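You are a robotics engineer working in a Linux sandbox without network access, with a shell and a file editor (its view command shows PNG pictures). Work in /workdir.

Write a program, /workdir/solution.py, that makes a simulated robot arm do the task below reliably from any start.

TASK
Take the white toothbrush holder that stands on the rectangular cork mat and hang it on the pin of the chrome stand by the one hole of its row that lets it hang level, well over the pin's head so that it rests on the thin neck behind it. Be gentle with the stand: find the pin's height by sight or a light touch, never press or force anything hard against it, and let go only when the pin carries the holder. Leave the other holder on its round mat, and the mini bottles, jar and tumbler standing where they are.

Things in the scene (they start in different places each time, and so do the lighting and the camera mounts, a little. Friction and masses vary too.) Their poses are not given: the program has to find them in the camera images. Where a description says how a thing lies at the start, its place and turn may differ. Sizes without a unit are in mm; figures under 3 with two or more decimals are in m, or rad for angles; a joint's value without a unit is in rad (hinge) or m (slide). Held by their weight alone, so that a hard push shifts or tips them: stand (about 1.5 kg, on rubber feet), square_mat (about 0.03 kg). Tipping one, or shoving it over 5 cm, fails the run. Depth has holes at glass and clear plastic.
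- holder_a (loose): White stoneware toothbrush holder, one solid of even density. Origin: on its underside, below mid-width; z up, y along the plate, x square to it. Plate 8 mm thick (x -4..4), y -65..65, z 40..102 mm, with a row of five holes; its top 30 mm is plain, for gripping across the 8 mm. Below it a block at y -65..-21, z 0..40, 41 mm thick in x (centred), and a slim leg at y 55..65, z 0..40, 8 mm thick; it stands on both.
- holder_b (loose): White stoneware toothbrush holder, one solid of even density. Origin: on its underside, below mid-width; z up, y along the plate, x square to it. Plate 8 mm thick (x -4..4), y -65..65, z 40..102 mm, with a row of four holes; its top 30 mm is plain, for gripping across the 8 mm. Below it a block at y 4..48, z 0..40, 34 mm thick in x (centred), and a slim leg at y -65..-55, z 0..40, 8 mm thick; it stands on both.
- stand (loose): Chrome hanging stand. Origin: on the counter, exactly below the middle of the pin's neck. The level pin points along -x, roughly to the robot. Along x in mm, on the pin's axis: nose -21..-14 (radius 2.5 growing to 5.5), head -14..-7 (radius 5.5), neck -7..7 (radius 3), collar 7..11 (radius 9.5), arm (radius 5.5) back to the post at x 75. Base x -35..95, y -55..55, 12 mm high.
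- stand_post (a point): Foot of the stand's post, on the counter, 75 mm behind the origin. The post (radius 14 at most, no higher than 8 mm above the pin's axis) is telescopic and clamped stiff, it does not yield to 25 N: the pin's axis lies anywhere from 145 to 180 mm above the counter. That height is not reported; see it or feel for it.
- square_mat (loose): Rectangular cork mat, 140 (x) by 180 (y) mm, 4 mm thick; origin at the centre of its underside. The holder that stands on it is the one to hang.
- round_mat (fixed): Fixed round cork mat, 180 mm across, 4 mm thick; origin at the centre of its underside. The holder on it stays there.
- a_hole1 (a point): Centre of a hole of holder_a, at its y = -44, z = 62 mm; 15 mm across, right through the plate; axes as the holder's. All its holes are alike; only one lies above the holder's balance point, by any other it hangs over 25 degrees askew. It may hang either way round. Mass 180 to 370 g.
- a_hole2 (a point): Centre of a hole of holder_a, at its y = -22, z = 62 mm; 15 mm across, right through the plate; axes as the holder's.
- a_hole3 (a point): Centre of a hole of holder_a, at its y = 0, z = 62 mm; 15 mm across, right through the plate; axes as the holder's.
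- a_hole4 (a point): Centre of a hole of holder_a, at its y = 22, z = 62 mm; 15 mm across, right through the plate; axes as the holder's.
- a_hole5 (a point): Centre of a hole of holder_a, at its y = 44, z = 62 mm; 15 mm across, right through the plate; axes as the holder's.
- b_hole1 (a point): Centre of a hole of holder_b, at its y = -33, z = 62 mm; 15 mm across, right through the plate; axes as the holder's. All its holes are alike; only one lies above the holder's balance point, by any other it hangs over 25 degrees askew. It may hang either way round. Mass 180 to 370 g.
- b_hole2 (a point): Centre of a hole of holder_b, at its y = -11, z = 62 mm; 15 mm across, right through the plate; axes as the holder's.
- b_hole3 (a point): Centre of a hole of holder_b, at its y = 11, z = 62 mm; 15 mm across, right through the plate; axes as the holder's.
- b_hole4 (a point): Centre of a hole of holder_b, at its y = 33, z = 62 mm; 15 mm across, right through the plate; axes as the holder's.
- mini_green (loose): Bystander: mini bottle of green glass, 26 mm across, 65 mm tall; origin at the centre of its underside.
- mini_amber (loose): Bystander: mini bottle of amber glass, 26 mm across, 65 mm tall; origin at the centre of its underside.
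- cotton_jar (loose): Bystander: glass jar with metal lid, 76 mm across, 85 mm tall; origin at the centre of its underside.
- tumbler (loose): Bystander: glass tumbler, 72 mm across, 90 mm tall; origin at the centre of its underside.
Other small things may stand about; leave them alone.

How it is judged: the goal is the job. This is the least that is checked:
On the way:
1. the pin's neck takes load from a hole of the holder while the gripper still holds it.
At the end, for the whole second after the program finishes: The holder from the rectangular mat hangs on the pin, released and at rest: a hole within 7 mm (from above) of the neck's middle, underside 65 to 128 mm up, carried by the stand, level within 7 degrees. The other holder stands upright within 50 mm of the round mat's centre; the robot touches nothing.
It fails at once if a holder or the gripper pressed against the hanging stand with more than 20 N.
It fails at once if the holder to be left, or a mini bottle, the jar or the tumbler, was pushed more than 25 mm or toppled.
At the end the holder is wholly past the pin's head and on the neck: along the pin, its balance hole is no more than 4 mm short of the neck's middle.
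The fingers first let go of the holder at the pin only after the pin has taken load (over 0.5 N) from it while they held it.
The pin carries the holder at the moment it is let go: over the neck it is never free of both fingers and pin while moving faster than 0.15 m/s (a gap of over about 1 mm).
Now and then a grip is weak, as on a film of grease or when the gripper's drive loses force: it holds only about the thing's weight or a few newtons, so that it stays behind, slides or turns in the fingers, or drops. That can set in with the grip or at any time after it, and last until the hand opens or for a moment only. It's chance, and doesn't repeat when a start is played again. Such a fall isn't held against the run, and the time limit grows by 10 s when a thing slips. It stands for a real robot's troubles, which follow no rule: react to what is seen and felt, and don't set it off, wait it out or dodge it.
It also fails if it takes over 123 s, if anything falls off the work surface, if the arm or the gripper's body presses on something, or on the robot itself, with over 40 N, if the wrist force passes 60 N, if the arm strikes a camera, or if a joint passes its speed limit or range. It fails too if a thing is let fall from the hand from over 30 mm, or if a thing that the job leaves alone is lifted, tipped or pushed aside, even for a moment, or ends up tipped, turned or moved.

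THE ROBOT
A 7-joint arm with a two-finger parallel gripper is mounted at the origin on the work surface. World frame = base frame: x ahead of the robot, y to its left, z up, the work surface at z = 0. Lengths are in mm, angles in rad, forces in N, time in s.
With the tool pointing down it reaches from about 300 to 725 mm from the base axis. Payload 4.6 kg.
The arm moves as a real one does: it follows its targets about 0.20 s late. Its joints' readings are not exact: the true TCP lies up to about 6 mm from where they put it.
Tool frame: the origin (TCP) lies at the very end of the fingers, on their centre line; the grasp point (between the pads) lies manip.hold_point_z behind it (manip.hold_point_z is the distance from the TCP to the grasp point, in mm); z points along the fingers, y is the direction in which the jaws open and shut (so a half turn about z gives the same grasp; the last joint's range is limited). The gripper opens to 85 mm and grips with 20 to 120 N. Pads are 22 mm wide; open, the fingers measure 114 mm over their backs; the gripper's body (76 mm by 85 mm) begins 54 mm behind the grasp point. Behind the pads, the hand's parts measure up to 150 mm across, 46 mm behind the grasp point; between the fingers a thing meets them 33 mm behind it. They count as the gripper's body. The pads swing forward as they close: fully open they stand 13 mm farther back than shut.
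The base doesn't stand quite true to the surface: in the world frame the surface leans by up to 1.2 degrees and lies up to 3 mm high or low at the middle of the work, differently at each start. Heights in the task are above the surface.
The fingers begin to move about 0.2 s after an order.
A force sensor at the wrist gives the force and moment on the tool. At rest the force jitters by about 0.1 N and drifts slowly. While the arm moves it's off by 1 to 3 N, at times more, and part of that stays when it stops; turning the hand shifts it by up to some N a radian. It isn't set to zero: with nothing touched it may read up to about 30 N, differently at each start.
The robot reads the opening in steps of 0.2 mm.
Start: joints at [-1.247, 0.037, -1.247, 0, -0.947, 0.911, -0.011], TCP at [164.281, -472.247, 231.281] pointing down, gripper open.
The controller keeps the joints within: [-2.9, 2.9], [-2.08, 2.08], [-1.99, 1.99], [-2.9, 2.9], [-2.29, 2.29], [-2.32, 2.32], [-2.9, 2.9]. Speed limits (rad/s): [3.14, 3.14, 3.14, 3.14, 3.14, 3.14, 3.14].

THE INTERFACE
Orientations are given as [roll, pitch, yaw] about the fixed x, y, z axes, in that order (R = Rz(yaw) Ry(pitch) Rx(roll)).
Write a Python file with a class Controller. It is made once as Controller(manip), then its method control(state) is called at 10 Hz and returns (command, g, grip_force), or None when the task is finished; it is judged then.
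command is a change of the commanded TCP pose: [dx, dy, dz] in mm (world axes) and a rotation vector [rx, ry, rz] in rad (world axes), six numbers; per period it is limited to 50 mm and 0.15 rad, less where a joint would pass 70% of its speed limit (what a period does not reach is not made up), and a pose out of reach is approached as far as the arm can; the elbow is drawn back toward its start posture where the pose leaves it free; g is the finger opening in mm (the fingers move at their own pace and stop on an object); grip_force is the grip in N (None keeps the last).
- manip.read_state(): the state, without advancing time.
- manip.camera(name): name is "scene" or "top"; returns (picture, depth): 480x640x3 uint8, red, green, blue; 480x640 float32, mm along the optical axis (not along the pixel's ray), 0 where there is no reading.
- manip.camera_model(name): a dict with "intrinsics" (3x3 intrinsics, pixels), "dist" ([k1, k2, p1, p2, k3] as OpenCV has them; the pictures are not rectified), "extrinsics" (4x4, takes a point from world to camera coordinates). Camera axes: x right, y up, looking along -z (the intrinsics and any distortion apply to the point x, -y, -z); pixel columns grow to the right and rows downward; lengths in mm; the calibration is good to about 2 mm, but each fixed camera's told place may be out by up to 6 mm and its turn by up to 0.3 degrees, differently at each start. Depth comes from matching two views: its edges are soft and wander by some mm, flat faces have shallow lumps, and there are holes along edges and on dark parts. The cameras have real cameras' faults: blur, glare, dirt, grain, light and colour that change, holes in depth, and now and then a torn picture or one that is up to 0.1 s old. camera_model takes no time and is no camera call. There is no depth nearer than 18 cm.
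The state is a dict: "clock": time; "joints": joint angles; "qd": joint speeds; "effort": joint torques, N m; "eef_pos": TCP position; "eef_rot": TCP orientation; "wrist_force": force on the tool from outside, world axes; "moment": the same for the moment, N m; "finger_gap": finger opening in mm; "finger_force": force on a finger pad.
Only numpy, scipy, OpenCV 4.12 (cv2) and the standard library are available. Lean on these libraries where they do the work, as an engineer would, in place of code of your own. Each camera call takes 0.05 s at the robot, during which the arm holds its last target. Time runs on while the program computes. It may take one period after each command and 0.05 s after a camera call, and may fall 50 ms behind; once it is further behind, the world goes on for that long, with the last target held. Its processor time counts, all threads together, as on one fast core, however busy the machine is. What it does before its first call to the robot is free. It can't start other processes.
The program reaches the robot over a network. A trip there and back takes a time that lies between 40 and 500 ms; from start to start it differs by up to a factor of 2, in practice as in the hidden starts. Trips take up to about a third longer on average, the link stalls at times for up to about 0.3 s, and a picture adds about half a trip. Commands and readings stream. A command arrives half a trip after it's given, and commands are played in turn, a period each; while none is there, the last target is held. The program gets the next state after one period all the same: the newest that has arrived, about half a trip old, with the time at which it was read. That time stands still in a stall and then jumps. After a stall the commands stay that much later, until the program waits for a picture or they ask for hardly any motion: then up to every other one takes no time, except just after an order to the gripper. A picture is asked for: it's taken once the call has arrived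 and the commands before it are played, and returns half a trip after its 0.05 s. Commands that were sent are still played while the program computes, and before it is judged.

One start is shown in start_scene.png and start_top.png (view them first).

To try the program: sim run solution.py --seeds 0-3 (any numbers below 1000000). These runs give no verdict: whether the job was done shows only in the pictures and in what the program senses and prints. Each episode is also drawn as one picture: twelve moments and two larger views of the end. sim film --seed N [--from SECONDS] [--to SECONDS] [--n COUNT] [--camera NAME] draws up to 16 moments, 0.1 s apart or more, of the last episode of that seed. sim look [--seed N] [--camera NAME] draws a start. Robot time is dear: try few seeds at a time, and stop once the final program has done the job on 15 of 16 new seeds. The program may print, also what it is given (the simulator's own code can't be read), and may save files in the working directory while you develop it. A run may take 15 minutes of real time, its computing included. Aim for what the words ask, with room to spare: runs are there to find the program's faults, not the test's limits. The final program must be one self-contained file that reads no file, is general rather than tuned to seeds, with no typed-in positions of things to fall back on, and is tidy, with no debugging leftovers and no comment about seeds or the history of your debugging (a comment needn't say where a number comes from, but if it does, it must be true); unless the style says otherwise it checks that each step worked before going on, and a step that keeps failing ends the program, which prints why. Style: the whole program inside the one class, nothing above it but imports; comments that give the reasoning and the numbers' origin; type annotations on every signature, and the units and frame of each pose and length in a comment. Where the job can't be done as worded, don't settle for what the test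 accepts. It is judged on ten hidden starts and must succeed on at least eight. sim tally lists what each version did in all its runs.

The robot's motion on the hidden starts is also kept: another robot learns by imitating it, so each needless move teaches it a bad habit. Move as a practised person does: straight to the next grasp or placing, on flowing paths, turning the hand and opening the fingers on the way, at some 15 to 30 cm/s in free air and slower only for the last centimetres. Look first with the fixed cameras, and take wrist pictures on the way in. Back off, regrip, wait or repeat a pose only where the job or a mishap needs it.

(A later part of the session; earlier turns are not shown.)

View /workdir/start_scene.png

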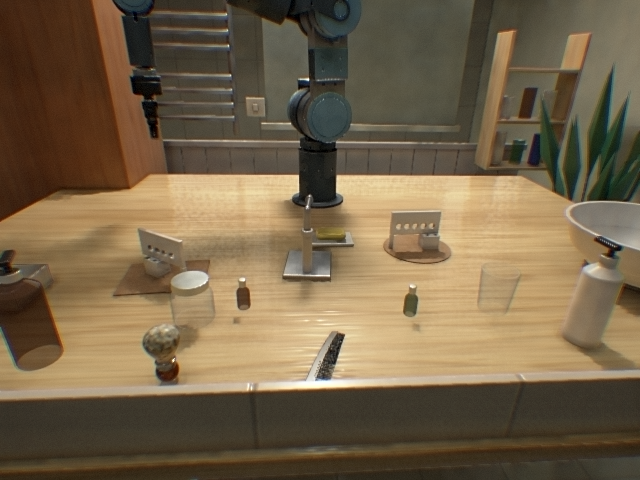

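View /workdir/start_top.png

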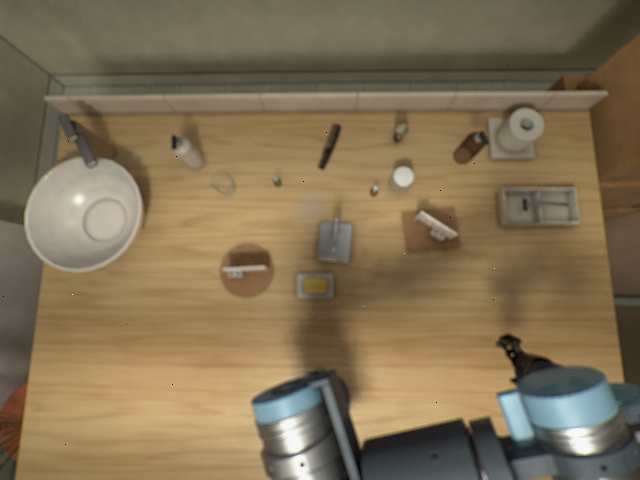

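```bash
cd /workdir; cat > solution.py <<'E'
from collections import deque
from collections.abc import Callable, Generator, Sequence
from types import SimpleNamespace
from typing import Any

import cv2
import numpy as np
from scipy.interpolate import BSpline
from scipy.spatial import cKDTree
from scipy.spatial.transform import Rotation


class Controller:
    """Hangs the holder from the rectangular mat on the stand's pin, by its balance hole.

    The cameras and the joint readings are each several mm out, while the hole clears the pin's
    head by only 2 mm. So both close approaches are aimed by comparing two things in one scene
    picture, where those errors cancel: the fingertips with the plate, then the hole with the pin.
    The wrist force guards the threading and tells when the pin carries the holder.

    Lengths are in mm, angles in rad, forces in N. Unless a comment says otherwise, points and
    poses are in the counter frame: the world frame as the scene camera sees it, levelled so that
    z = 0 is the counter. A "pose" is [x, y, z, roll, pitch, yaw]; a "frame" is the same as a 4x4
    matrix. A stand's pose is that of the middle of its neck, so its z is the pin's height.
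    """

    Command = tuple[np.ndarray, float, float]
    Steps = Generator[Command, None, Any]
    Model = Callable[[np.ndarray], SimpleNamespace]

    class Failed(Exception):
        """The job cannot go on."""

    class Slipped(Exception):
        """The grip has gone weak or the holder has left the fingers."""

    # Holder frame, mm, from the task. The volumes of plate, block and leg put the balance point
    # at y = -21.9 for holder a and 11.2 for holder b: under hole 2 and hole 3.
    HOLDERS = {
        "a": SimpleNamespace(holes=(-44, -22, 0, 22, 44), balance=-22, block=(-65, -21), half=20.5, leg=(55, 65)),
        "b": SimpleNamespace(holes=(-33, -11, 11, 33), balance=11, block=(4, 48), half=17.0, leg=(-65, -55)),
    }
    HOLE_Z = 62.0
    # Fingertip height on the holder. Once it hangs, the collar reaches 62 + 4.5 + 9.5 = 76 mm,
    # so this clears the collar by 6 mm and leaves 20 mm of the plate between the pads.
    GRIP_Z = 82.0
    HANG_DROP = 4.5  # hole radius 7.5 less neck radius 3
    STAND_OFF = -45.0  # plate's middle along the pin for the aiming picture: 20 mm short of the nose

    PERIOD = 0.1  # s
    SPEED = 270.0  # mm/s in free air
    ACCELERATION = 550.0  # mm/s^2
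    OPEN = 45.0  # mm: 18 mm to spare on each side of the plate
    GRIP = 70.0  # N

    # Search grid on the counter, covering the arm's reach: corner (mm), cells, cell size (mm).
    GRID_CORNER = np.array([200.0, -560.0])
    GRID_SHAPE = (150, 280)
    CELL = 4.0

    def __init__(self, manip: Any) -> None:
        cv2.setNumThreads(1)
        self.manip = manip
        self.cameras = {name: self._camera(manip.camera_model(name)) for name in ("scene", "top")}
        self.script = self._job()
        self.state: dict[str, Any] = {}
        self.forces: deque[np.ndarray] = deque(maxlen=5)  # latest wrist forces, world axes
        self.world = np.eye(4)  # counter frame -> the world frame of the joint readings
        self.target = np.eye(4)  # commanded TCP frame, world frame
        self.opening = 85.0
        self.holding = False
        self.kind = "a"
        self.stand = np.zeros(6)  # pose
        self.other = np.zeros(6)  # pose of the holder that stays

    def control(self, state: dict[str, Any]) -> Command | None:
        self.state = state
        self.forces.append(np.array(state["wrist_force"]))
        try:
            return next(self.script, None)
        except self.Failed as reason:
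            print(f"Stopped: {reason}.")
            return None

    # ---------------------------------------------------------------- the job

    def _job(self) -> Steps:
        self.target = self._frame(np.r_[self.state["eef_pos"], self.state["eef_rot"]])
        holder = self._survey()
        for attempt in range(5):
            try:
                grip = yield from self._pick(holder, attempt == 0)
                yield from self._carry(grip)
                grip = yield from self._thread(grip)
                yield from self._lower()
            except self.Slipped as mishap:
                print(f"Slip at {self.state['clock']:.1f} s: {mishap}.")
                holder = yield from self._recover(holder)
                continue
            yield from self._release()
            yield from self._check_hanging(grip)
            return
        raise self.Failed("the holder kept slipping")

    def _survey(self) -> np.ndarray:
        """Finds the stand and both holders; returns the pose of the one to hang."""
        for _ in range(4):
            views = [self._picture("scene"), self._picture("top")]
            self.world = self.world @ self._level(views[0])
            self._level(views[1])
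            points = np.vstack([self._cloud(view) for view in views])
            rough = self._find_stand(points)
            plates = self._find_plates(points, 2)
            if rough is None or len(plates) < 2:
                continue
            stand = self._fit(views[0], self._stand_model(rough), rough, [8, 8, 8, 0, 0, 0.1], 4)
            squareness = [self._squareness(views, plate) for plate in plates]
            if stand.support < 0.35 or abs(squareness[0] - squareness[1]) < 0.15:
                continue
            self.stand, self.other = stand.pose, plates[np.argmin(squareness)]
            holder = self._identify(views, plates[np.argmax(squareness)], "ab")
            if holder is not None:
                return holder
        raise self.Failed("the stand, the holders and their mats could not be made out")

    def _pick(self, holder: np.ndarray, first: bool) -> Steps:
        """Grips the plate above its balance hole; returns the TCP frame in the hole's frame."""
        hole = self._hole(holder)
        grasp, grip = self._choose_grasp(hole)
        above = self._shifted(grasp, [0, 0, 40])  # tips 20 mm over the plate, more than all errors together
        self.opening = self.OPEN
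        yield from self._travel(above)
        if first:
            yield from self._see_fingers()
        yield from self._glide([self._shifted(grasp, [0, 0, 22])[:3, 3]], grasp, 90)
        for _ in range(3):
            self.opening = 0.0
            yield from self._wait_for(lambda: self.state["finger_force"] > 30 or self.state["finger_gap"] < 2, 2.5)
            yield from self._hold(2)
            if self.state["finger_gap"] < 2:
                raise self.Slipped("the fingers closed on nothing")
            if self.state["finger_force"] > 30:
                self.holding = True
                return grip
            print("The grip is weak: gripping again.")
            self.opening = 25.0
            yield from self._wait_for(lambda: self.state["finger_gap"] > 15, 2.5)
        raise self.Failed("the fingers would not grip firmly")

    def _choose_grasp(self, hole: np.ndarray) -> tuple[np.ndarray, np.ndarray]:
        """Of the two half-turn grasps, the one with less turning that keeps the last joint in range.

        Returns the TCP frame and the same in the hole's frame.
        """
        hand = self._hand()
        options = []
        for yaw in (-np.pi / 2, np.pi / 2):
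            grip = self._frame([0, 0, self.GRIP_Z - self.HOLE_Z, np.pi, 0, yaw])
            stops = [hand, hole @ grip, self._frame(self.stand) @ grip]
            turns = [self._turn(a, b)[2] for a, b in zip(stops, stops[1:])]
            # With the tool down, the last joint turns by the base's swing less the hand's turn.
            swing = np.diff([np.arctan2(stop[1, 3], stop[0, 3]) for stop in stops])
            joint = self.state["joints"][6] + np.cumsum(swing - turns)
            options.append((abs(turns[0]) + 10 * (abs(joint).max() > 2.7), stops[1], grip))
        return min(options, key=lambda option: option[0])[1:]

    def _see_fingers(self) -> Steps:
        """Corrects the world frame so that the fingertips read where the scene camera sees them."""
        for _ in range(3):
            view = yield from self._look()
            told = self._pose(self._hand())
            seen = self._fit(view, self._finger_model(told), told, [6, 7, 7, 0, 0, 0], 9)
            self.note('fingers', seen.pose - told, seen.support, seen.solid)
            if seen.support > 0.4:
                self.world = self.world @ self._shifted(np.eye(4), told[:3] - seen.pose[:3])
                return
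        raise self.Failed("the fingertips could not be made out")

    def _carry(self, grip: np.ndarray) -> Steps:
        """Lifts the holder and swings it round to the front of the pin in one move."""
        stand, hand = self._frame(self.stand), self._hand()
        goal = self._at_pin([self.STAND_OFF, 0, 0], grip)
        start = self._apply(np.linalg.inv(stand), hand[:3, 3])
        # The pin and post, and the other holder's plate, as lines seen from above.
        obstacles = cKDTree(np.vstack([
            self._apply(stand, self._box(range(-21, 90, 5), [0], [0])),
            self._apply(self._frame(self.other), self._box([0], range(-65, 66, 5), [0]))])[:, :2])
        plate = self._box([0], range(-87, 88, 6), [0]) + [0, 0, 0]
        plate = self._apply(np.linalg.inv(grip), plate)
        options = []
        for back in range(0, 200, 10):
            # Bow the path away from the stand until the plate passes everything with room to spare.
            bow = self._apply(stand, np.array([min(start[0], self.STAND_OFF) - back, start[1] / 2, 0]))
            via = [hand[:3, 3] + [0, 0, 25], np.r_[hand[:2, 3], goal[2, 3]], np.r_[bow[:2], goal[2, 3]]]
            path = self._path(via, goal, self.SPEED)
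            room = min(obstacles.query(self._apply(frame, plate)[:, :2])[0].min() for frame in path)
            options.append((min(room, 22) - back / 100, path))
            if room >= 22:
                break
        room, path = max(options, key=lambda option: option[0])
        self.note('carry', room, back)
        if room < 12:
            raise self.Failed("there is no clear way to the pin")
        for frame in path:
            yield from self._step(frame)

    def _aim(self, grip: np.ndarray) -> Steps:
        """Measures hole and pin in one picture; returns the TCP frame in the hole's frame."""
        for _ in range(4):
            view = yield from self._look()
            hand = self._hand()
            # The pads fix the plate's tilt and yaw, but it may have slid or turned between them.
            held = self._fit_holder(view, hand @ np.linalg.inv(grip), [4, 7, 9, 0.15, 0.003, 0.008], 9)
            stand = self._fit(view, self._stand_model(self.stand), self.stand, [3, 3, 1.5, 0, 0, 0.03], 0)
            self.note('aim', held.support, held.solid, stand.support, stand.pose - self.stand)
            if held.support < 0.42 or held.solid < 0.4 or stand.support < 0.35:
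                continue
            # Two pictures that agree on the stand rule out a torn one.
            agreed = np.linalg.norm((stand.pose - self.stand)[:3]) < 1.6
            self.stand = (self.stand + stand.pose) / 2 if agreed else stand.pose
            if agreed:
                self.note('grip', self._pose(np.linalg.inv(self._hole(held.pose, True)) @ hand))
                return np.linalg.inv(self._hole(held.pose, True)) @ hand
        raise self.Failed("the hole and the pin could not be made out together")

    def _thread(self, grip: np.ndarray) -> Steps:
        """Slides the hole over the head to the neck; returns the TCP frame in the hole's frame."""
        for _ in range(4):
            grip = yield from self._aim(grip)
            aside = np.zeros(3)  # correction across the pin, stand frame
            yield from self._glide([], self._at_pin([-30, 0, 0], grip), 40)
            self.free = np.median(self.forces, axis=0)
            for _ in range(4):
                push = yield from self._feel(self._at_pin(aside + [self.SEAT, 0, 0], grip), 8)
                along = self._hole_on_pin(grip)[0]
                self.note('thread', push, self._hole_on_pin(grip))
                if push is None:
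                    return grip
                if along > -1.5:
                    yield from self._glide([], self._at_pin(aside + [along - 2.5, 0, 0], grip), 30)
                    return grip
                across = np.hypot(*push[1:])
                if across < 0.35 * abs(push[0]):
                    break
                # The nose's taper pushes the hole toward the pin's axis: give way to it.
                aside[1:] += 1.5 * push[1:] / across
                yield from self._glide([], self._at_pin(aside + [along - 1, 0, 0], grip), 30)
                yield from self._wait_for(lambda: np.linalg.norm(self._push()) < 0.8, 1.2)
            print("The hole missed the pin: aiming again.")
            yield from self._glide([], self._at_pin(aside + [self.STAND_OFF, 0, 0], grip), 40)
        raise self.Failed("the hole would not go over the pin's head")

    SEAT = 0.5

    def _lower(self) -> Steps:
        """Lets the holder down until the neck bears it."""
        yield from self._glide([], self._shifted(self._commanded(), [0, 0, -2]), 10)
        for _ in range(45):
            if self._push()[2] > 1.0:
                break
            yield from self._step(self._shifted(self._commanded(), [0, 0, -0.15]))
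        else:
            raise self.Failed("the pin was not felt under the hole")
        self.note('lower', self._push(), self._hand()[:3, 3] - self.stand[:3])
        yield from self._hold(10)
        self.note('lowered', self._push(), self._hand()[:3, 3] - self.stand[:3])

    def _release(self) -> Steps:
        """Opens the fingers and draws them up and back, clear of the plate."""
        self.holding = False
        self.opening = 35.0
        if not (yield from self._wait_for(lambda: self.state["finger_gap"] > 20, 3)):
            raise self.Failed("the fingers did not open")
        hand = self._commanded()
        away = self._shifted(hand, [0, 0, 70] - 30 * self._frame(self.stand)[:3, 0])
        yield from self._glide([hand[:3, 3] + [0, 0, 45], hand[:3, 3] + [0, 0, 60]], away, 170)

    def _check_hanging(self, grip: np.ndarray) -> Steps:
        stand = self._frame(self.stand)
        for _ in range(3):
            view = yield from self._look()
            hung = self._fit_holder(view, self._shifted(stand, [0, 0, -self.HANG_DROP]), [4, 3, 3, 0.1, 0.03, 0.1], 3)
            hole = self._pose(np.linalg.inv(stand) @ self._hole(hung.pose, True))
            self.note('hung', hung.support, hung.solid, hole)
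            if hung.support > 0.42 and hung.solid > 0.4 and hole[0] > -4 and abs(hole[3]) < np.radians(7):
                print(f"Done: the holder hangs {np.degrees(abs(hole[3])):.1f} degrees from level, "
                      f"{hole[0]:+.1f} mm from the middle of the neck.")
                return
        raise self.Failed("the holder is not seen to hang level on the neck")

    def _recover(self, holder: np.ndarray) -> Steps:
        self.holding = False
        for _ in range(3):
            yield from self._hold(6)
            view = yield from self._look()
            self.note('slip', self.state['finger_gap'], self.state['finger_force'], self._hand()[:3, 3])
        self._picture("top")
        if self.state["finger_gap"] > 2:
            raise self.Failed("weak")
        points = self._cloud(view)
        points = points[np.linalg.norm(points[:, :2] - self.other[:2], axis=1) > 90]
        plates = self._find_plates(points, 1)
        holder = self._identify([view], plates[0], self.kind) if plates else None
        if holder is None:
            raise self.Failed("lost")
        return holder

    def note(self, *a):
        pass

    # ---------------------------------------------------------------- motion and touch

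    def _hand(self) -> np.ndarray:
        """The TCP frame as last read."""
        return np.linalg.inv(self.world) @ self._frame(np.r_[self.state["eef_pos"], self.state["eef_rot"]])

    def _commanded(self) -> np.ndarray:
        """The TCP frame as last commanded."""
        return np.linalg.inv(self.world) @ self.target

    def _hole(self, holder: np.ndarray, keep: bool = False) -> np.ndarray:
        """The frame of a holder's balance hole, turned so that its x runs the same way as the stand's."""
        frame = self._frame(holder) @ self._frame([0, self.HOLDERS[self.kind].balance, self.HOLE_Z, 0, 0, 0])
        if not keep:
            self.reversed = frame[:3, 0] @ self._frame(self.stand)[:3, 0] < 0
        return frame @ self._frame([0, 0, 0, 0, 0, np.pi * self.reversed])

    def _at_pin(self, hole: Sequence[float], grip: np.ndarray) -> np.ndarray:
        """The TCP frame that puts the hole, level, at a point given in the stand's frame."""
        return self._frame(self.stand) @ self._shifted(grip, hole)

    def _hole_on_pin(self, grip: np.ndarray) -> np.ndarray:
        """Where the held hole is now, in the stand's frame."""
        return (np.linalg.inv(self._frame(self.stand)) @ self._hand() @ np.linalg.inv(grip))[:3, 3]

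    def _push(self) -> np.ndarray:
        """The force on the tool beyond that with the holder carried freely, in the stand's axes."""
        return (self.forces[-1] - self.free) @ (self.world @ self._frame(self.stand))[:3, :3]

    def _step(self, frame: np.ndarray) -> Steps:
        """One control period toward a TCP frame, watching the grip."""
        target = self.world @ frame
        command = np.r_[target[:3, 3] - self.target[:3, 3], self._turn(self.target, target)]
        self.target = target
        yield command, self.opening, self.GRIP
        if self.holding and self.state["finger_gap"] < 2:
            raise self.Slipped("the holder left the fingers")
        if self.holding and self.state["finger_force"] < 30:
            raise self.Slipped("the grip went weak")

    def _hold(self, periods: int) -> Steps:
        for _ in range(periods):
            yield from self._step(self._commanded())

    def _wait_for(self, condition: Callable[[], bool], seconds: float) -> Steps:
        """Holds still until the condition is met; returns whether it was met in time."""
        for _ in range(round(seconds / self.PERIOD)):
            yield from self._hold(1)
            if condition():
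                return True
        return False

    def _path(self, via: Sequence[np.ndarray], goal: np.ndarray, speed: float) -> list[np.ndarray]:
        """TCP frames, a period apart, on a curve that rounds off the via points (speed in mm/s)."""
        start = self._commanded()
        corners = np.array([start[:3, 3], *via, goal[:3, 3]])
        degree = min(2, len(corners) - 1)
        knots = np.r_[[0] * degree, np.linspace(0, 1, len(corners) - degree + 1), [1] * degree]
        points = BSpline(knots, corners, degree)(np.linspace(0, 1, 200))
        steps = np.diff(points, axis=0)
        # The hand turns while it moves across, not while it goes straight up or down.
        share = np.cumsum(np.r_[0, np.hypot(*steps[:, :2].T) + 1e-3])
        share /= share[-1]
        turn = self._turn(start, goal)
        # Counting a radian as 220 mm keeps the turn under the limit of 0.15 rad a period.
        lengths = np.maximum(np.linalg.norm(steps, axis=1), 220 * np.linalg.norm(turn) * np.diff(share)) + 1e-6
        middle = np.cumsum(lengths) - lengths / 2
        speeds = np.minimum(speed, np.sqrt(2 * self.ACCELERATION * np.minimum(middle, lengths.sum() - middle)))
        times = np.cumsum(np.r_[0, lengths / speeds])
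        frames = []
        for time in np.linspace(0, times[-1], int(np.ceil(times[-1] / self.PERIOD)) + 1)[1:]:
            frame = np.eye(4)
            frame[:3, :3] = Rotation.from_rotvec(turn * np.interp(time, times, share)).as_matrix() @ start[:3, :3]
            frame[:3, 3] = [np.interp(time, times, axis) for axis in points.T]
            frames.append(frame)
        return frames

    def _glide(self, via: Sequence[np.ndarray], goal: np.ndarray, speed: float) -> Steps:
        for frame in self._path(via, goal, speed):
            yield from self._step(frame)

    def _travel(self, goal: np.ndarray) -> Steps:
        """Takes the empty hand to a TCP frame, over the stand and round the robot's base."""
        start, end = self._commanded()[:3, 3], goal[:3, 3]
        via = []
        if np.linalg.norm((end - start)[:2]) > 60:
            height = max(start[2], self.stand[2] + 50)
            middle = (start + end)[:2] / 2
            middle *= max(1, 390 / np.linalg.norm(middle))  # the arm can't reach in nearer than 300 mm
            via = [np.r_[middle, height], np.r_[end[:2] + 0.15 * (middle - end[:2]), height]]
            if start[2] < height - 30:
                via.insert(0, np.r_[start[:2], height])
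        yield from self._glide(via, goal, self.SPEED)

    def _feel(self, goal: np.ndarray, speed: float) -> Steps:
        """Moves slowly to a TCP frame; stops at a touch and returns its force (stand's axes), else None."""
        for frame in self._path([], goal, speed):
            yield from self._step(frame)
            if np.linalg.norm(self._push()) > 1.2:
                return self._push()
        return None

    def _look(self) -> Steps:
        """Returns a scene picture, taken once the arm has caught up with its target."""
        yield from self._hold(3)
        view = self._picture("scene")
        self.state = self.manip.read_state()
        self.note('look', self._hand()[:3, 3] - self._commanded()[:3, 3], abs(self.state['qd']).max())
        return view

    # ---------------------------------------------------------------- geometry

    @staticmethod
    def _frame(pose: Sequence[float]) -> np.ndarray:
        frame = np.eye(4)
        frame[:3, :3] = Rotation.from_euler("xyz", pose[3:]).as_matrix()
        frame[:3, 3] = pose[:3]
        return frame

    @staticmethod
    def _pose(frame: np.ndarray) -> np.ndarray:
        return np.r_[frame[:3, 3], Rotation.from_matrix(frame[:3, :3]).as_euler("xyz")]

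    @staticmethod
    def _apply(frame: np.ndarray, points: np.ndarray) -> np.ndarray:
        return points @ frame[:3, :3].T + frame[:3, 3]

    @staticmethod
    def _shifted(frame: np.ndarray, offset: Sequence[float]) -> np.ndarray:
        """The frame moved by an offset in its parent's axes."""
        moved = frame.copy()
        moved[:3, 3] += offset
        return moved

    @staticmethod
    def _turn(start: np.ndarray, end: np.ndarray) -> np.ndarray:
        """The rotation vector from one frame to another, in their parent's axes."""
        return Rotation.from_matrix(end[:3, :3] @ start[:3, :3].T).as_rotvec()

    @staticmethod
    def _box(xs: Sequence[float], ys: Sequence[float], zs: Sequence[float]) -> np.ndarray:
        """All points made of the given coordinates: a box's corners, or a lattice."""
        return np.array([(x, y, z) for x in xs for y in ys for z in zs], float)

    @staticmethod
    def _lathe(axis: int, centre: Sequence[float], profile: Sequence[tuple[float, float]]) -> np.ndarray:
        """Points of a turned shape about a coordinate axis; the profile lists (place along it, radius)."""
        angles = np.linspace(0, 2 * np.pi, 24, endpoint=False)
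        circle = np.c_[np.cos(angles), np.sin(angles)]
        return np.vstack([np.insert(radius * circle, axis, along, axis=1) for along, radius in profile]) + centre

    # ---------------------------------------------------------------- cameras

    @staticmethod
    def _camera(model: dict[str, Any]) -> SimpleNamespace:
        """A camera with OpenCV's axes: its frame, and each pixel's ray scaled to unit depth."""
        matrix, distortion = np.array(model["intrinsics"], float), np.array(model["dist"], float)
        pixels = np.mgrid[:480, :640][::-1].reshape(2, -1).T.astype(np.float32)
        rays = cv2.undistortPoints(pixels[:, None], matrix, distortion).reshape(480, 640, 2)
        return SimpleNamespace(matrix=matrix, distortion=distortion, rays=np.dstack([rays, np.ones_like(rays[..., 0])]),
                               frame=np.linalg.inv(np.diag([1, -1, -1, 1]) @ model["extrinsics"]))

    def _picture(self, name: str) -> SimpleNamespace:
        """A view: colour evened out for exposure and grain (root of relative brightness), and depth."""
        colour, depth = self.manip.camera(name)
        colour = colour.astype(np.float32)
        return SimpleNamespace(camera=self.cameras[name], colour=np.sqrt(colour / colour.mean()), depth=depth)

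    @staticmethod
    def _project(view: SimpleNamespace, points: np.ndarray) -> tuple[np.ndarray, np.ndarray]:
        """The pixels (column, row) and depths at which points are seen."""
        camera = view.camera
        local = (points - camera.frame[:3, 3]) @ camera.frame[:3, :3]
        return cv2.projectPoints(local, np.zeros(3), np.zeros(3), camera.matrix, camera.distortion)[0][:, 0], local[:, 2]

    @staticmethod
    def _sample(image: np.ndarray, pixels: np.ndarray, mode: int = cv2.INTER_NEAREST) -> np.ndarray:
        """The image's values at a 2-D array of pixels."""
        return cv2.remap(image, pixels.astype(np.float32), None, mode, borderMode=cv2.BORDER_REPLICATE)

    def _cloud(self, view: SimpleNamespace, stride: int = 1) -> np.ndarray:
        depth, rays = view.depth[::stride, ::stride], view.camera.rays[::stride, ::stride]
        return self._apply(view.camera.frame, rays[depth > 0] * depth[depth > 0, None])

    def _level(self, view: SimpleNamespace) -> np.ndarray:
        """Moves the camera's frame so that it sees the counter at z = 0; returns the counter's old frame."""
        centre = np.array([540.0, 0.0, 0.0])  # middle of the arm's reach
        points = self._cloud(view, 3) - centre
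        points = points[(abs(points) < [240, 420, 30]).all(axis=1)]
        terms = np.c_[points[:, :2], np.ones(len(points))]
        keep = np.ones(len(points), bool)
        for _ in range(6):
            plane = np.linalg.lstsq(terms[keep], points[keep, 2], rcond=None)[0]
            error = abs(terms @ plane - points[:, 2])
            keep = error < 3 * np.median(error)
        counter = self._frame([*centre[:2], plane[2], plane[1], -plane[0], 0]) @ self._shifted(np.eye(4), -centre)
        view.camera.frame = np.linalg.inv(counter) @ view.camera.frame
        return counter

    # ---------------------------------------------------------------- finding things roughly, from above

    def _layer(self, points: np.ndarray, low: float, high: float) -> np.ndarray:
        """The grid's cells that hold a point between two heights."""
        points = points[(points[:, 2] > low) & (points[:, 2] < high)]
        edges = [corner + self.CELL * (np.arange(n + 1) - 0.5) for corner, n in zip(self.GRID_CORNER, self.GRID_SHAPE)]
        return (np.histogram2d(points[:, 0], points[:, 1], edges)[0] > 0).astype(np.float32)

    def _match(self, layers: Sequence[np.ndarray], template: Callable[[np.ndarray, np.ndarray], list[np.ndarray]],
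               degrees: Sequence[float]) -> tuple[np.ndarray, np.ndarray]:
        """Each cell's best score and yaw for a template, which gives one kernel per layer from its own x, y."""
        x, y = np.mgrid[-30:31, -30:31] * self.CELL
        yaws = np.radians(degrees)
        scores = [sum(cv2.filter2D(layer, -1, kernel.astype(np.float32), borderType=cv2.BORDER_CONSTANT)
                      for layer, kernel in zip(layers, template(c * x + s * y, c * y - s * x)))
                  for c, s in zip(np.cos(yaws), np.sin(yaws))]
        return np.max(scores, axis=0), yaws[np.argmax(scores, axis=0)]

    def _patch(self, x: np.ndarray, y: np.ndarray, half_x: float, half_y: float) -> np.ndarray:
        """A rectangle's mask, with edges one cell soft."""
        return np.clip(0.5 + np.minimum(half_x - abs(x), half_y - abs(y)) / self.CELL, 0, 1)

    def _bar(self, x: np.ndarray, y: np.ndarray, half_x: float, half_y: float) -> np.ndarray:
        """A kernel that scores 1 on a filled rectangle with nothing round it."""
        core = self._patch(x, y, half_x, half_y)
        rim = self._patch(x, y, half_x + 24, half_y + 30) - self._patch(x, y, half_x + 4, half_y + 10)
        return (core - 0.6 * rim) / core.sum()

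    def _peak(self, score: np.ndarray, yaw: np.ndarray) -> np.ndarray:
        """The pose, on the counter, of the grid's best cell."""
        cell = np.unravel_index(score.argmax(), score.shape)
        return np.r_[self.GRID_CORNER + self.CELL * np.array(cell), 0, 0, 0, yaw[cell]]

    def _find_plates(self, points: np.ndarray, count: int) -> list[np.ndarray]:
        """Rough poses of upright holders: their plates are 130 mm lines at about 90 mm up."""
        score, yaw = self._match([self._layer(points, 72, 112)], lambda x, y: [self._bar(x, y, 7, 65)], range(-90, 90, 5))
        plates = []
        # In practice plates scored over 0.6 and everything else under 0.3.
        while len(plates) < count and score.max() > 0.42:
            plates.append(self._peak(score, yaw) + [0, 0, 3, 0, 0, 0])
            cv2.circle(score, cv2.minMaxLoc(score)[3], 30, -1, cv2.FILLED)
        return plates

    def _find_stand(self, points: np.ndarray) -> np.ndarray | None:
        """The stand's rough pose: a bar at pin height over a 130 by 110 mm base, both centred at x = 30."""
        def template(x: np.ndarray, y: np.ndarray) -> list[np.ndarray]:
            base = self._patch(x, y, 65, 55)
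            rim = self._patch(x, y, 80, 70) - base
            return [self._bar(x, y, 52, 7), base / base.sum() - rim / rim.sum()]

        score, yaw = self._match([self._layer(points, 138, 195), self._layer(points, 9, 16)], template, range(-60, 61, 4))
        pose = self._pose(self._frame(self._peak(score, yaw)) @ self._shifted(np.eye(4), [-30, 0, 0]))
        local = self._apply(np.linalg.inv(self._frame(pose)), points)
        arm = local[(abs(local - [25, 0, 165]) < [35, 20, 35]).all(axis=1)]
        if score.max() < 0.8 or len(arm) < 10:
            return None
        pose[2] = np.percentile(arm[:, 2], 65) - 2
        return pose

    def _squareness(self, views: Sequence[SimpleNamespace], plate: np.ndarray) -> float:
        """How much better a 140 by 180 mm rectangle fits the mat under a plate than a 180 mm disc."""
        def rim(mask: np.ndarray) -> list[np.ndarray]:
            slopes = np.gradient(-mask)  # cork is darker than the counter
            return [slope / np.hypot(*slopes).sum() for slope in slopes]

        x, y = np.mgrid[-45:46, -45:46] * self.CELL
        ground = np.c_[x.ravel() + plate[0], y.ravel() + plate[1], np.full(x.size, 4.0)]
        near = np.hypot(x, y) < 60
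        lead = 0.0
        for view in views:
            pixels, depth = self._project(view, ground)
            pixels = pixels.reshape(*x.shape, 2)
            shade = np.log(self._sample(view.colour, pixels, cv2.INTER_LINEAR).mean(axis=2) + 0.05)
            slopes = np.gradient(cv2.GaussianBlur(shade, None, 0.8))
            # Only the direction of an edge counts, so that a hard shadow can't outweigh the mat.
            unhidden = abs(self._sample(view.depth, pixels) - depth.reshape(x.shape)) < 35
            layers = [slope * unhidden / np.hypot(np.hypot(*slopes), 0.012) for slope in slopes]
            box = self._match(layers, lambda u, v: rim(self._patch(u, v, 70, 90)), range(0, 180, 5))[0]
            disc = self._match(layers, lambda u, v: rim(self._patch(np.hypot(u, v), 0 * v, 90, 90)), [0])[0]
            lead += box[near].max() - disc[near].max()
        return lead

    def _identify(self, views: Sequence[SimpleNamespace], plate: np.ndarray, kinds: str) -> np.ndarray | None:
        """Tells which holder stands at a rough pose and which way round; returns its exact pose."""
        spread = [8, 8, 3, 0, 0, 0.1]
        # The plate is the same for all, so any holder's outline will do to place it first.
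        placed = self._fit(views[0], self._holder_model(kinds[0], plate), plate, spread, 4).pose
        options = [(kind, placed + [0, 0, 0, 0, 0, flip]) for kind in kinds for flip in (0, np.pi)]
        misfits = [sum(self._misfit(view, *option) for view in views) for option in options]
        kind, pose = options[np.argmin(misfits)]
        fit = self._fit(views[0], self._holder_model(kind, pose), pose, spread, 0)
        self.note('identify', kind, np.array(misfits), fit.pose, fit.support, fit.solid, self.stand)
        if fit.support < 0.35 or np.diff(sorted(misfits))[0] < 0.5:
            return None
        self.kind = kind
        return fit.pose

    def _boxes(self, kind: str) -> list[tuple[Sequence[float], ...]]:
        """The x, y and z spans of a holder's plate, leg and block, in its own frame."""
        shape = self.HOLDERS[kind]
        return [((-4, 4), (-65, 65), (40, 102)), ((-4, 4), shape.leg, (0, 40)),
                ((-shape.half, shape.half), shape.block, (0, 40))]

    def _misfit(self, view: SimpleNamespace, kind: str, pose: np.ndarray) -> float:
        """The mean depth error (mm) round a standing holder's lower half, where the two kinds differ."""
        frame, camera = self._frame(pose), view.camera
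        corners = self._project(view, self._apply(frame, self._box((-25, 25), (-70, 70), (0, 50))))[0]
        (left, top), (right, bottom) = np.clip([corners.min(axis=0), corners.max(axis=0) + 1], 0, [640, 480]).astype(int)
        depth = view.depth[top:bottom, left:right]
        rays = camera.rays[top:bottom, left:right][depth > 0] @ camera.frame[:3, :3].T
        expected = (pose[2] - camera.frame[2, 3]) / rays[:, 2]
        eye, rays = self._apply(np.linalg.inv(frame), camera.frame[:3, 3]), rays @ frame[:3, :3]
        for box in self._boxes(kind):
            hits = (np.array(box).T - eye)[:, None] / rays
            enter, leave = hits.min(axis=0).max(axis=1), hits.max(axis=0).min(axis=1)
            expected = np.where(enter < leave, np.minimum(enter, expected), expected)
        return np.minimum(abs(expected - depth[depth > 0]), 25).sum() / max(len(expected), 1)

    # ---------------------------------------------------------------- measuring things in the scene picture
    # A model maps a pose to a body: convex `parts` (corner points) whose outlines count with their
    # `weights` (negative for a hole), of which the first `solids` hide the others' outlines;
    # `wall`, from the front face to the back one; and `probes`, points on a face with the normal
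    # `facing`, where the depth is read.

    def _eye(self, pose: np.ndarray) -> np.ndarray:
        """The scene camera's place in the frame of a pose."""
        return self._apply(np.linalg.inv(self._frame(pose)), self.cameras["scene"].frame[:3, 3])

    def _holder_model(self, kind: str, near: np.ndarray) -> Model:
        """The faces and holes of a holder that look toward the camera from a pose near the given one."""
        shape, side = self.HOLDERS[kind], np.sign(self._eye(near)[0])
        parts = [self._box([xs[1] * side], ys, zs) for xs, ys, zs in self._boxes(kind)]
        parts += [self._lathe(0, [0, y, self.HOLE_Z], [(4 * side, 7.5)]) for y in shape.holes]
        probes = self._box([4 * side], [y for y in range(-56, 57, 3) if abs(y - shape.balance) > 20], range(77, 93, 5))

        def model(pose: np.ndarray) -> SimpleNamespace:
            frame = self._frame(pose)
            return SimpleNamespace(parts=[self._apply(frame, part) for part in parts], solids=0, dark=False,
                                   weights=[1, 1, 0.5] + [-1] * len(shape.holes), wall=-8 * side * frame[:3, 0],
                                   probes=self._apply(frame, probes), facing=frame[:3, 0])
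        return model

    def _stand_model(self, near: np.ndarray) -> Model:
        """The stand. The pin's sizes are the task's; the post's were measured in scene pictures."""
        post = np.array([75.0, 0, 0])
        dome = [(7.8 * np.sin(angle), 7.8 * np.cos(angle)) for angle in np.linspace(0, 1.4, 4)]
        upper = [self._lathe(0, [0, 0, 0], profile) for profile in
                 ([(-21, 2.5), (-14, 5.5), (-7, 5.5)], [(7, 9.5), (11, 9.5)], [(11, 5.5), (75, 5.5)])]
        upper.append(self._lathe(2, post, [(-75, 7.8)] + dome))
        lower = [self._lathe(2, post, [(12, 10.6), (107, 10.6)]), self._lathe(2, post, [(107, 13.5), (115, 13.5)]),
                 self._box((-34.5, 94.5), (-54.5, 54.5), [11.5])]
        facing = self._frame(near)[:3, :3] @ ((self._eye(near) - post) * [1, 1, 0])
        facing /= np.linalg.norm(facing)
        probes = self._box([75], [0], range(30, 96))

        def model(pose: np.ndarray) -> SimpleNamespace:
            pin, foot = self._frame(pose), self._frame(pose * [1, 1, 0, 1, 1, 1])
            # Soft depth flattens the round post: it reads about 8.5 mm in front of its axis.
            return SimpleNamespace(parts=[self._apply(pin, part) for part in upper] + [self._apply(foot, part) for part in lower],
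                                   solids=6, dark=False, weights=[3, 3, 2, 1, 1, 0.5, 0.5], wall=np.zeros(3),
                                   probes=self._apply(foot, probes) + 8.5 * facing, facing=facing)
        return model

    def _finger_model(self, near: np.ndarray) -> Model:
        """The open fingertips in the tool frame, under a weightless block that stands for the hand."""
        half, side = self.state["finger_gap"] / 2, np.sign(self._eye(near)[1])
        tip = -13 * (half / 42.5) ** 2.8  # the pads swing back on an arc, by 13 mm when fully open
        parts = [self._box((-11, 11), (k * half, k * (half + 8)), (tip, tip - 50)) for k in (-1, 1)]
        parts.append(self._box((-25, 25), (-half - 15, half + 15), (tip - 42, tip - 70)))
        probes = self._box(range(-4, 5, 2), [side * (half + 12)], tip - np.arange(7, 24, 2))

        def model(pose: np.ndarray) -> SimpleNamespace:
            frame = self._frame(pose)
            return SimpleNamespace(parts=[self._apply(frame, part) for part in parts], solids=3, dark=True, weights=[1, 1, 0],
                                   wall=np.zeros(3), probes=self._apply(frame, probes), facing=frame[:3, 1])
        return model

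    def _outline(self, view: SimpleNamespace, body: SimpleNamespace) -> tuple[np.ndarray, np.ndarray, np.ndarray]:
        """Samples of a body's outline: each one's blend of the parts' corners, outward normal (image) and weight."""
        pixels = self._project(view, np.vstack(body.parts))[0]
        firsts = np.cumsum([0] + [len(part) for part in body.parts])
        hulls = [first + cv2.convexHull(pixels[first:end].astype(np.float32), returnPoints=False)[:, 0]
                 for first, end in zip(firsts, firsts[1:])]
        sides = [pixels[np.roll(hull, -1)] - pixels[hull] for hull in hulls]
        lengths = [np.hypot(*side.T) + 1e-9 for side in sides]
        outward = [side[:, ::-1] * [1, -1] / length[:, None] for side, length in zip(sides, lengths)]
        blends, normals, weights = [], [], []
        for k in np.flatnonzero(body.weights):
            ends = np.cumsum(np.r_[0, lengths[k]])
            share, index = np.modf(np.interp(np.arange(0.5, ends[-1], 1.3), ends, np.arange(len(ends))))
            index, rows = index.astype(int), np.arange(len(index))
            blend = np.zeros((len(index), len(pixels)))
            blend[rows, hulls[k][index]], blend[rows, np.roll(hulls[k], -1)[index]] = 1 - share, share
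            spots = blend @ pixels + 0.5 * outward[k][index]
            shown = np.ones(len(index), bool)
            for j in set(range(body.solids)) - {k}:
                shown &= ((spots[:, None] - pixels[hulls[j]]) * outward[j]).sum(axis=2).max(axis=1) > 0.4
            blends.append(blend[shown])
            normals.append(outward[k][index[shown]] * np.sign(body.weights[k]))
            weights.append(np.full(shown.sum(), abs(body.weights[k])))
        return np.vstack(blends), np.vstack(normals), np.concatenate(weights)

    def _edges(self, view: SimpleNamespace, pixels: np.ndarray, normals: np.ndarray,
               reach: float) -> tuple[np.ndarray, np.ndarray]:
        """How far along each normal the picture has an edge (pixels, within reach), and how clear it is (0..1)."""
        steps = np.arange(-reach - 0.5, reach + 0.51, 0.25)
        lines = pixels[:, None] + steps[:, None] * normals[:, None]
        tangents = normals[:, None, ::-1] * [1, -1]
        profiles = sum(self._sample(view.colour, lines + k * tangents, cv2.INTER_CUBIC) for k in (-0.5, 0.5)) / 2
        strength, steps = np.linalg.norm(profiles[:, 4:] - profiles[:, :-4], axis=2), steps[2:-2]
        before, here, after = strength[:, :-2], strength[:, 1:-1], strength[:, 2:]
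        peaks = here * (here >= np.maximum(before, after))
        best = np.arange(len(pixels)), (peaks * np.exp(-0.7 * (steps[1:-1] / reach) ** 2)).argmax(axis=1)
        # A parabola through the peak and its neighbours places it between the steps.
        between = (before - after)[best] / np.minimum((before - 2 * here + after)[best], -1e-9)
        return steps[1:-1][best[1]] + 0.125 * np.clip(between, -1, 1), peaks[best] / np.hypot(peaks[best], 0.07)

    def _slide(self, view: SimpleNamespace, model: Model, guess: np.ndarray, reach: int) -> np.ndarray:
        """The pose, moved across the line of sight by up to `reach` pixels, whose outline has most contrast."""
        body = model(guess)
        blend, normals, _ = self._outline(view, body)
        pixels, depth = self._project(view, blend @ np.vstack(body.parts))
        shifts = np.mgrid[-reach:reach + 1, -reach:reach + 1].reshape(2, -1).T
        outer, inner = (self._sample(view.colour, pixels + shifts[:, None] + k * normals, cv2.INTER_LINEAR) for k in (0.8, -0.8))
        contrast = (outer - inner).mean(axis=2) if body.dark else np.linalg.norm(outer - inner, axis=2)
        best = shifts[np.tanh(contrast / 0.25).mean(axis=1).argmax()]
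        return guess + np.r_[view.camera.frame[:3, :2] @ best * depth.mean() / view.camera.matrix[0, 0], 0, 0, 0]

    def _fit(self, view: SimpleNamespace, model: Model, guess: np.ndarray, spread: Sequence[float],
             search: int) -> SimpleNamespace:
        """Fits a model's outline to the picture's edges, and its face to the depth.

        `spread` is how far each number of the pose may be from the guess (0 fixes it), `search`
        how many pixels to slide first. Returns the pose, the share of the outline that lies on an
        edge (`support`) and the share of the probes that the depth bears out (`solid`).
        """
        spread = np.array(spread, float)
        pose = self._slide(view, model, guess, search) if search else guess
        for reach in (3.5, 3, 2.5, 2, 1.5, 1.5):
            body = model(pose)
            blend, normals, weights = self._outline(view, body)
            points = blend @ np.vstack(body.parts)
            pixels, depth = self._project(view, points)
            # Where a side wall shows beyond the face, the edge found may be either of its two.
            wall = np.maximum(((self._project(view, points + body.wall)[0] - pixels) * normals).sum(axis=1), 0)
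            offsets, clarity = self._edges(view, pixels + 0.3 * wall[:, None] * normals, normals, reach)
            seen = self._sample(view.depth, pixels[None])[0]
            unhidden = (seen == 0) | (seen > depth - 30)
            spots, depth = self._project(view, body.probes)
            seen = self._sample(view.depth, spots[None])[0]
            surface = self._apply(view.camera.frame, self._sample(view.camera.rays, spots[None])[0] * seen[:, None])
            on_face = abs(seen - depth) < 8 * reach

            def predict(moved: SimpleNamespace) -> np.ndarray:
                outline = blend @ self._project(view, np.vstack(moved.parts))[0]
                return np.r_[(outline * normals).sum(axis=1), moved.probes @ body.facing]

            now = predict(body)
            slopes = np.array([(predict(model(pose + 1e-3 * row)) - now) * 1e3 if row.any() else 0 * now
                               for row in np.diag(spread)]).T
            errors = np.r_[offsets, (surface - body.probes) @ body.facing]  # pixels, then mm
            scales = np.r_[np.hypot(0.35 * reach, wall), np.full(len(seen), 2 * reach)]
            weights = np.r_[weights * unhidden * clarity ** 2, on_face] / scales ** 2
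            strayed = (pose - guess) * (spread > 0) / np.maximum(spread, 1e-9)
            step = np.zeros(6)
            for _ in range(8):  # least squares, reweighted (Cauchy) so that stray edges drop out
                weighted = slopes.T * weights / (1 + ((slopes @ step - errors) / scales) ** 2)
                step = np.linalg.solve(weighted @ slopes + 4 * np.eye(6), weighted @ errors - 4 * strayed)
            pose = pose + step * spread
        misses = (slopes @ step - errors) / scales
        support = (clarity * unhidden) @ np.exp(-misses[:len(offsets)] ** 2) / max(unhidden.sum(), 1)
        self.dbg = (pixels, normals, offsets, clarity * unhidden, spots[on_face])
        return SimpleNamespace(pose=pose, support=support, solid=np.mean(on_face & (abs(misses[len(offsets):]) < 2)))

    def _fit_holder(self, view: SimpleNamespace, hole: np.ndarray, spread: Sequence[float], search: int) -> SimpleNamespace:
        """Fits the holder whose balance hole is expected at a frame."""
        guess = self._pose(hole @ np.linalg.inv(self._hole(np.zeros(6), True)))
        return self._fit(view, self._holder_model(self.kind, guess), guess, spread, search)
E
cat > devtail.py <<'E'

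_Base=Controller
class Controller(_Base):
    def __init__(s,manip):
        import types
        s.rec=dict(log=[],pics=[],notes=[],cams={n:manip.camera_model(n) for n in('scene','top')})
        def cam(n):
            r=manip.camera(n);s.rec['pics'].append((s.tag(),n,r,s.state,len(s.rec['log'])));return r
        np.set_printoptions(precision=2,suppress=True,linewidth=200)
        super().__init__(types.SimpleNamespace(camera=cam,camera_model=manip.camera_model,read_state=manip.read_state,hold_point_z=manip.hold_point_z))
    def tag(s):
        g=s.script.gi_yieldfrom
        return g.__name__ if g is not None else ''
    def note(s,*a):
        s.rec['notes'].append(a);print('%.1f'%s.state['clock'],*[round(float(x),2) if isinstance(x,(float,np.floating)) else x for x in a])
    def control(s,state):
        import pickle,traceback
        try: r=super().control(state)
        except Exception: print(traceback.format_exc());r=None
        s.rec['log'].append((s.tag(),state,s.target.copy()))
        if r is None:
            s.rec.update(world=s.world,stand=s.stand,kind=s.kind,other=s.other,camframe={n:c.frame for n,c in s.cameras.items()})
            import os
            name='data/r_%d_%d.pkl'%(abs(int(s.rec['cams']['scene']['extrinsics'][0,3]*100)),os.getpid());print(name)
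            pickle.dump(s.rec,open(name,'wb'))
        return r
#EXTRA
E
cat > collar.py <<'E'
    SEAT=0.5
    def _lower(s):
        ax=s._frame(s.stand)[:3,0];h0=s._commanded()
        yield from s._hold(8)
        for i in range(60):
            yield from s._step(s._shifted(s._commanded(),ax*0.15))
            if s._push()[0]<-0.8: break
        s.note('COLLAR at',0.5+(s._hand()-h0)[:3,3]@ax,s._push())
        yield from s._glide([],s._shifted(s._hand(),-3*ax),20)
        yield from s._hold(8)
        h0=s._commanded();ay=s._frame(s.stand)[:3,1];r=[]
        for sg in(1,-1):
            for i in range(60):
                yield from s._step(s._shifted(s._commanded(),sg*ay*0.2))
                if s._push()[1]*sg<-0.8: break
            r.append((s._hand()-h0)[:3,3]@ay)
            yield from s._glide([],h0,20)
            yield from s._hold(6)
        s.note('SIDES',np.array(r),np.mean(r))
        yield from super()._lower()
        s.note('DROP',(s._hand()-h0)[2,3])
E
cat solution.py devtail.py collar.py > dev.py; sim run dev.py --seeds 0-3
```

```text
seed 0: ran (33.17 s, 0.72 s of it while the program computed)
  peaks (forces smoothed over 0.04 s; joint_speed as a share of its limit): {'wrist_N': 8.48, 'joint_speed': 0.27}
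  printed:
    0.0 identify a [16.39 26.36 26.18 20.16] [413.18 345.31   3.2    0.     0.    -0.07] 0.71 0.98 [529.34 -14.82 146.47   0.     0.     0.17]
    6.2 look [ 0.14 -0.35  0.57] 0.01
    6.2 fingers [ 0.14  1.7  14.84  0.    0.    0.  ] 0.49 0.36
    8.1 carry 22.0 0
    10.9 look [-0.09  0.21  0.33] 0.01
    10.9 aim 0.69 1.0 0.6 [ 0.54 -0.45  0.51  0.    0.    0.  ]
    10.9 grip [ 0.09  0.46 21.86 -3.14  0.02 -1.57]
    15.3 thread None [-3.69 -0.19  0.22]
    16.2 COLLAR at 0.19 [-3.4  -0.13  0.6 ]
    25.2 SIDES [ 6.51 -2.76] 1.87
    28.3 lower [-0.09  0.69  1.72] [-2.68 -0.34 16.93]
    29.4 lowered [-1.16  2.64 10.49] [-2.54 -0.27 16.44]
    29.4 DROP -5.6
    31.7 look [ 0.17 -0.13  0.03] 0.01
    31.7 hung 0.7 1.0 [-1.65 -0.69 -5.39  0.02 -0.   -0.  ]
    Done: the holder hangs 1.4 degrees from level, -1.7 mm from the middle of the neck.
    data/r_2531_10532.pkl
seed 1: ran (31.77 s, 0.76 s of it while the program computed)
  peaks (forces smoothed over 0.04 s; joint_speed as a share of its limit): {'wrist_N': 9.12, 'joint_speed': 0.25}
  printed:
    0.0 identify b [23.29 19.09 15.2  22.24] [ 400.3  -348.83    1.63    0.      0.      0.13] 0.42 0.84 [616.85  61.92 169.09   0.     0.    -0.25]
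    4.2 look [ 0.   -0.33  0.55] 0.01
    4.2 fingers [ 6.54 -2.04  3.54  0.    0.    0.  ] 0.4 1.0
    6.0 carry 22.0 0
    9.3 look [-0.15 -0.62  0.37] 0.01
    9.3 aim 0.81 1.0 0.75 [ 0.32 -0.69  0.41  0.    0.    0.01]
    9.3 grip [ 1.38 14.25 16.93 -3.14 -0.02 -1.57]
    13.9 thread None [-3.61 -0.19  0.26]
    16.3 COLLAR at 2.05 [-1.1   0.13 -0.02]
    25.2 SIDES [ 4.25 -5.03] -0.39
    26.9 lower [-0.19  0.1   1.84] [ 3.95 13.28 14.01]
    27.9 lowered [-2.1  -0.21  9.21] [ 4.07 13.33 13.68]
    27.9 DROP -3.47
    30.3 look [ 0.09 -0.18  0.05] 0.0
    30.3 hung 0.8 0.99 [-1.83  0.65 -3.55 -0.02  0.02  0.  ]
    Done: the holder hangs 1.1 degrees from level, -1.8 mm from the middle of the neck.
    data/r_5314_10536.pkl
seed 2: ran (36.46 s, 0.73 s of it while the program computed)
  peaks (forces smoothed over 0.04 s; joint_speed as a share of its limit): {'wrist_N': 14.82, 'joint_speed': 0.24}
  printed:
    0.0 identify b [17.42 21.55 21.49 14.69] [317.09 354.23   3.23   0.     0.     2.73] 0.64 0.97 [649.83  73.55 157.82   0.     0.    -0.4 ]
    7.0 look [ 0.08 -0.22  0.33] 0.0
    7.0 fingers [2.43 2.39 5.57 0.   0.   0.  ] 0.59 0.87
    9.0 carry 22.0 0
    12.4 look [-0.2  -0.02  0.29] 0.0
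    12.4 aim 0.7 1.0 0.65 [ 0.04  0.24  0.4   0.    0.   -0.  ]
    12.4 grip [ 3.31  2.14 20.43  3.14 -0.01  1.57]
    17.0 thread None [-5.1  -0.15  0.17]
    17.9 COLLAR at 0.17 [-5.38 -0.43  1.4 ]
    27.3 SIDES [ 4.26 -5.  ] -0.37
    31.0 lower [-0.45 -0.23  1.98] [ 1.32  1.57 14.81]
    32.0 lowered [-3.38 -1.67 16.79] [ 1.61  1.62 14.3 ]
    32.0 DROP -6.21
    34.9 look [ 0.03 -0.25  0.04] 0.0
    34.9 hung 0.72 0.98 [-1.13 -0.51 -6.09 -0.01  0.01 -0.01]
    Done: the holder hangs 0.6 degrees from level, -1.1 mm from the middle of the neck.
    data/r_285_10534.pkl
seed 3: ran (35.93 s, 0.78 s of it while the program computed)
  peaks (forces smoothed over 0.04 s; joint_speed as a share of its limit): {'wrist_N': 12.32, 'joint_speed': 0.26}
  printed:
    0.0 identify b [25.03 19.98 15.99 25.65] [503.52 242.43   1.71   0.     0.    -0.02] 0.59 1.0 [608.97  28.78 146.68   0.     0.     0.31]
    6.7 look [ 0.05 -0.27  0.47] 0.0
    6.7 fingers [-2.16  3.06  1.95  0.    0.    0.  ] 0.48 0.71
    8.7 carry 22.0 0
    11.6 look [-0.06 -0.03  0.31] 0.0
    11.6 aim 0.76 1.0 0.62 [ 0.1  -0.04 -0.08  0.    0.   -0.  ]
    11.6 grip [-0.67  1.15 16.52 -3.14  0.   -1.57]
    14.0 thread [-0.55  1.56  0.3 ] [-20.59  -0.08   0.18]
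    17.6 thread None [-4.96  1.29  0.52]
    18.5 COLLAR at 0.1 [-2.33 -0.39  0.86]
    27.5 SIDES [ 5.81 -3.4 ] 1.21
    30.6 lower [-0.01  0.15  1.36] [-4.11  1.06 12.07]
    31.6 lowered [-2.99  1.94 14.66] [-3.91  1.07 11.68]
    31.6 DROP -5.29
    34.4 look [ 0.05 -0.39  0.14] 0.0
    34.4 hung 0.72 1.0 [-1.47  0.45 -4.91  0.04 -0.02  0.02]
    Done: the holder hangs 2.2 degrees from level, -1.5 mm from the middle of the neck.
    data/r_1378_10533.pkl
seed 0 drawn, picture: /workdir/pics/film_16_0.png
seed 1 drawn, picture: /workdir/pics/film_16_1.png
seed 2 drawn, picture: /workdir/pics/film_16_2.png
seed 3 drawn, picture: /workdir/pics/film_16_3.png
4 run
```

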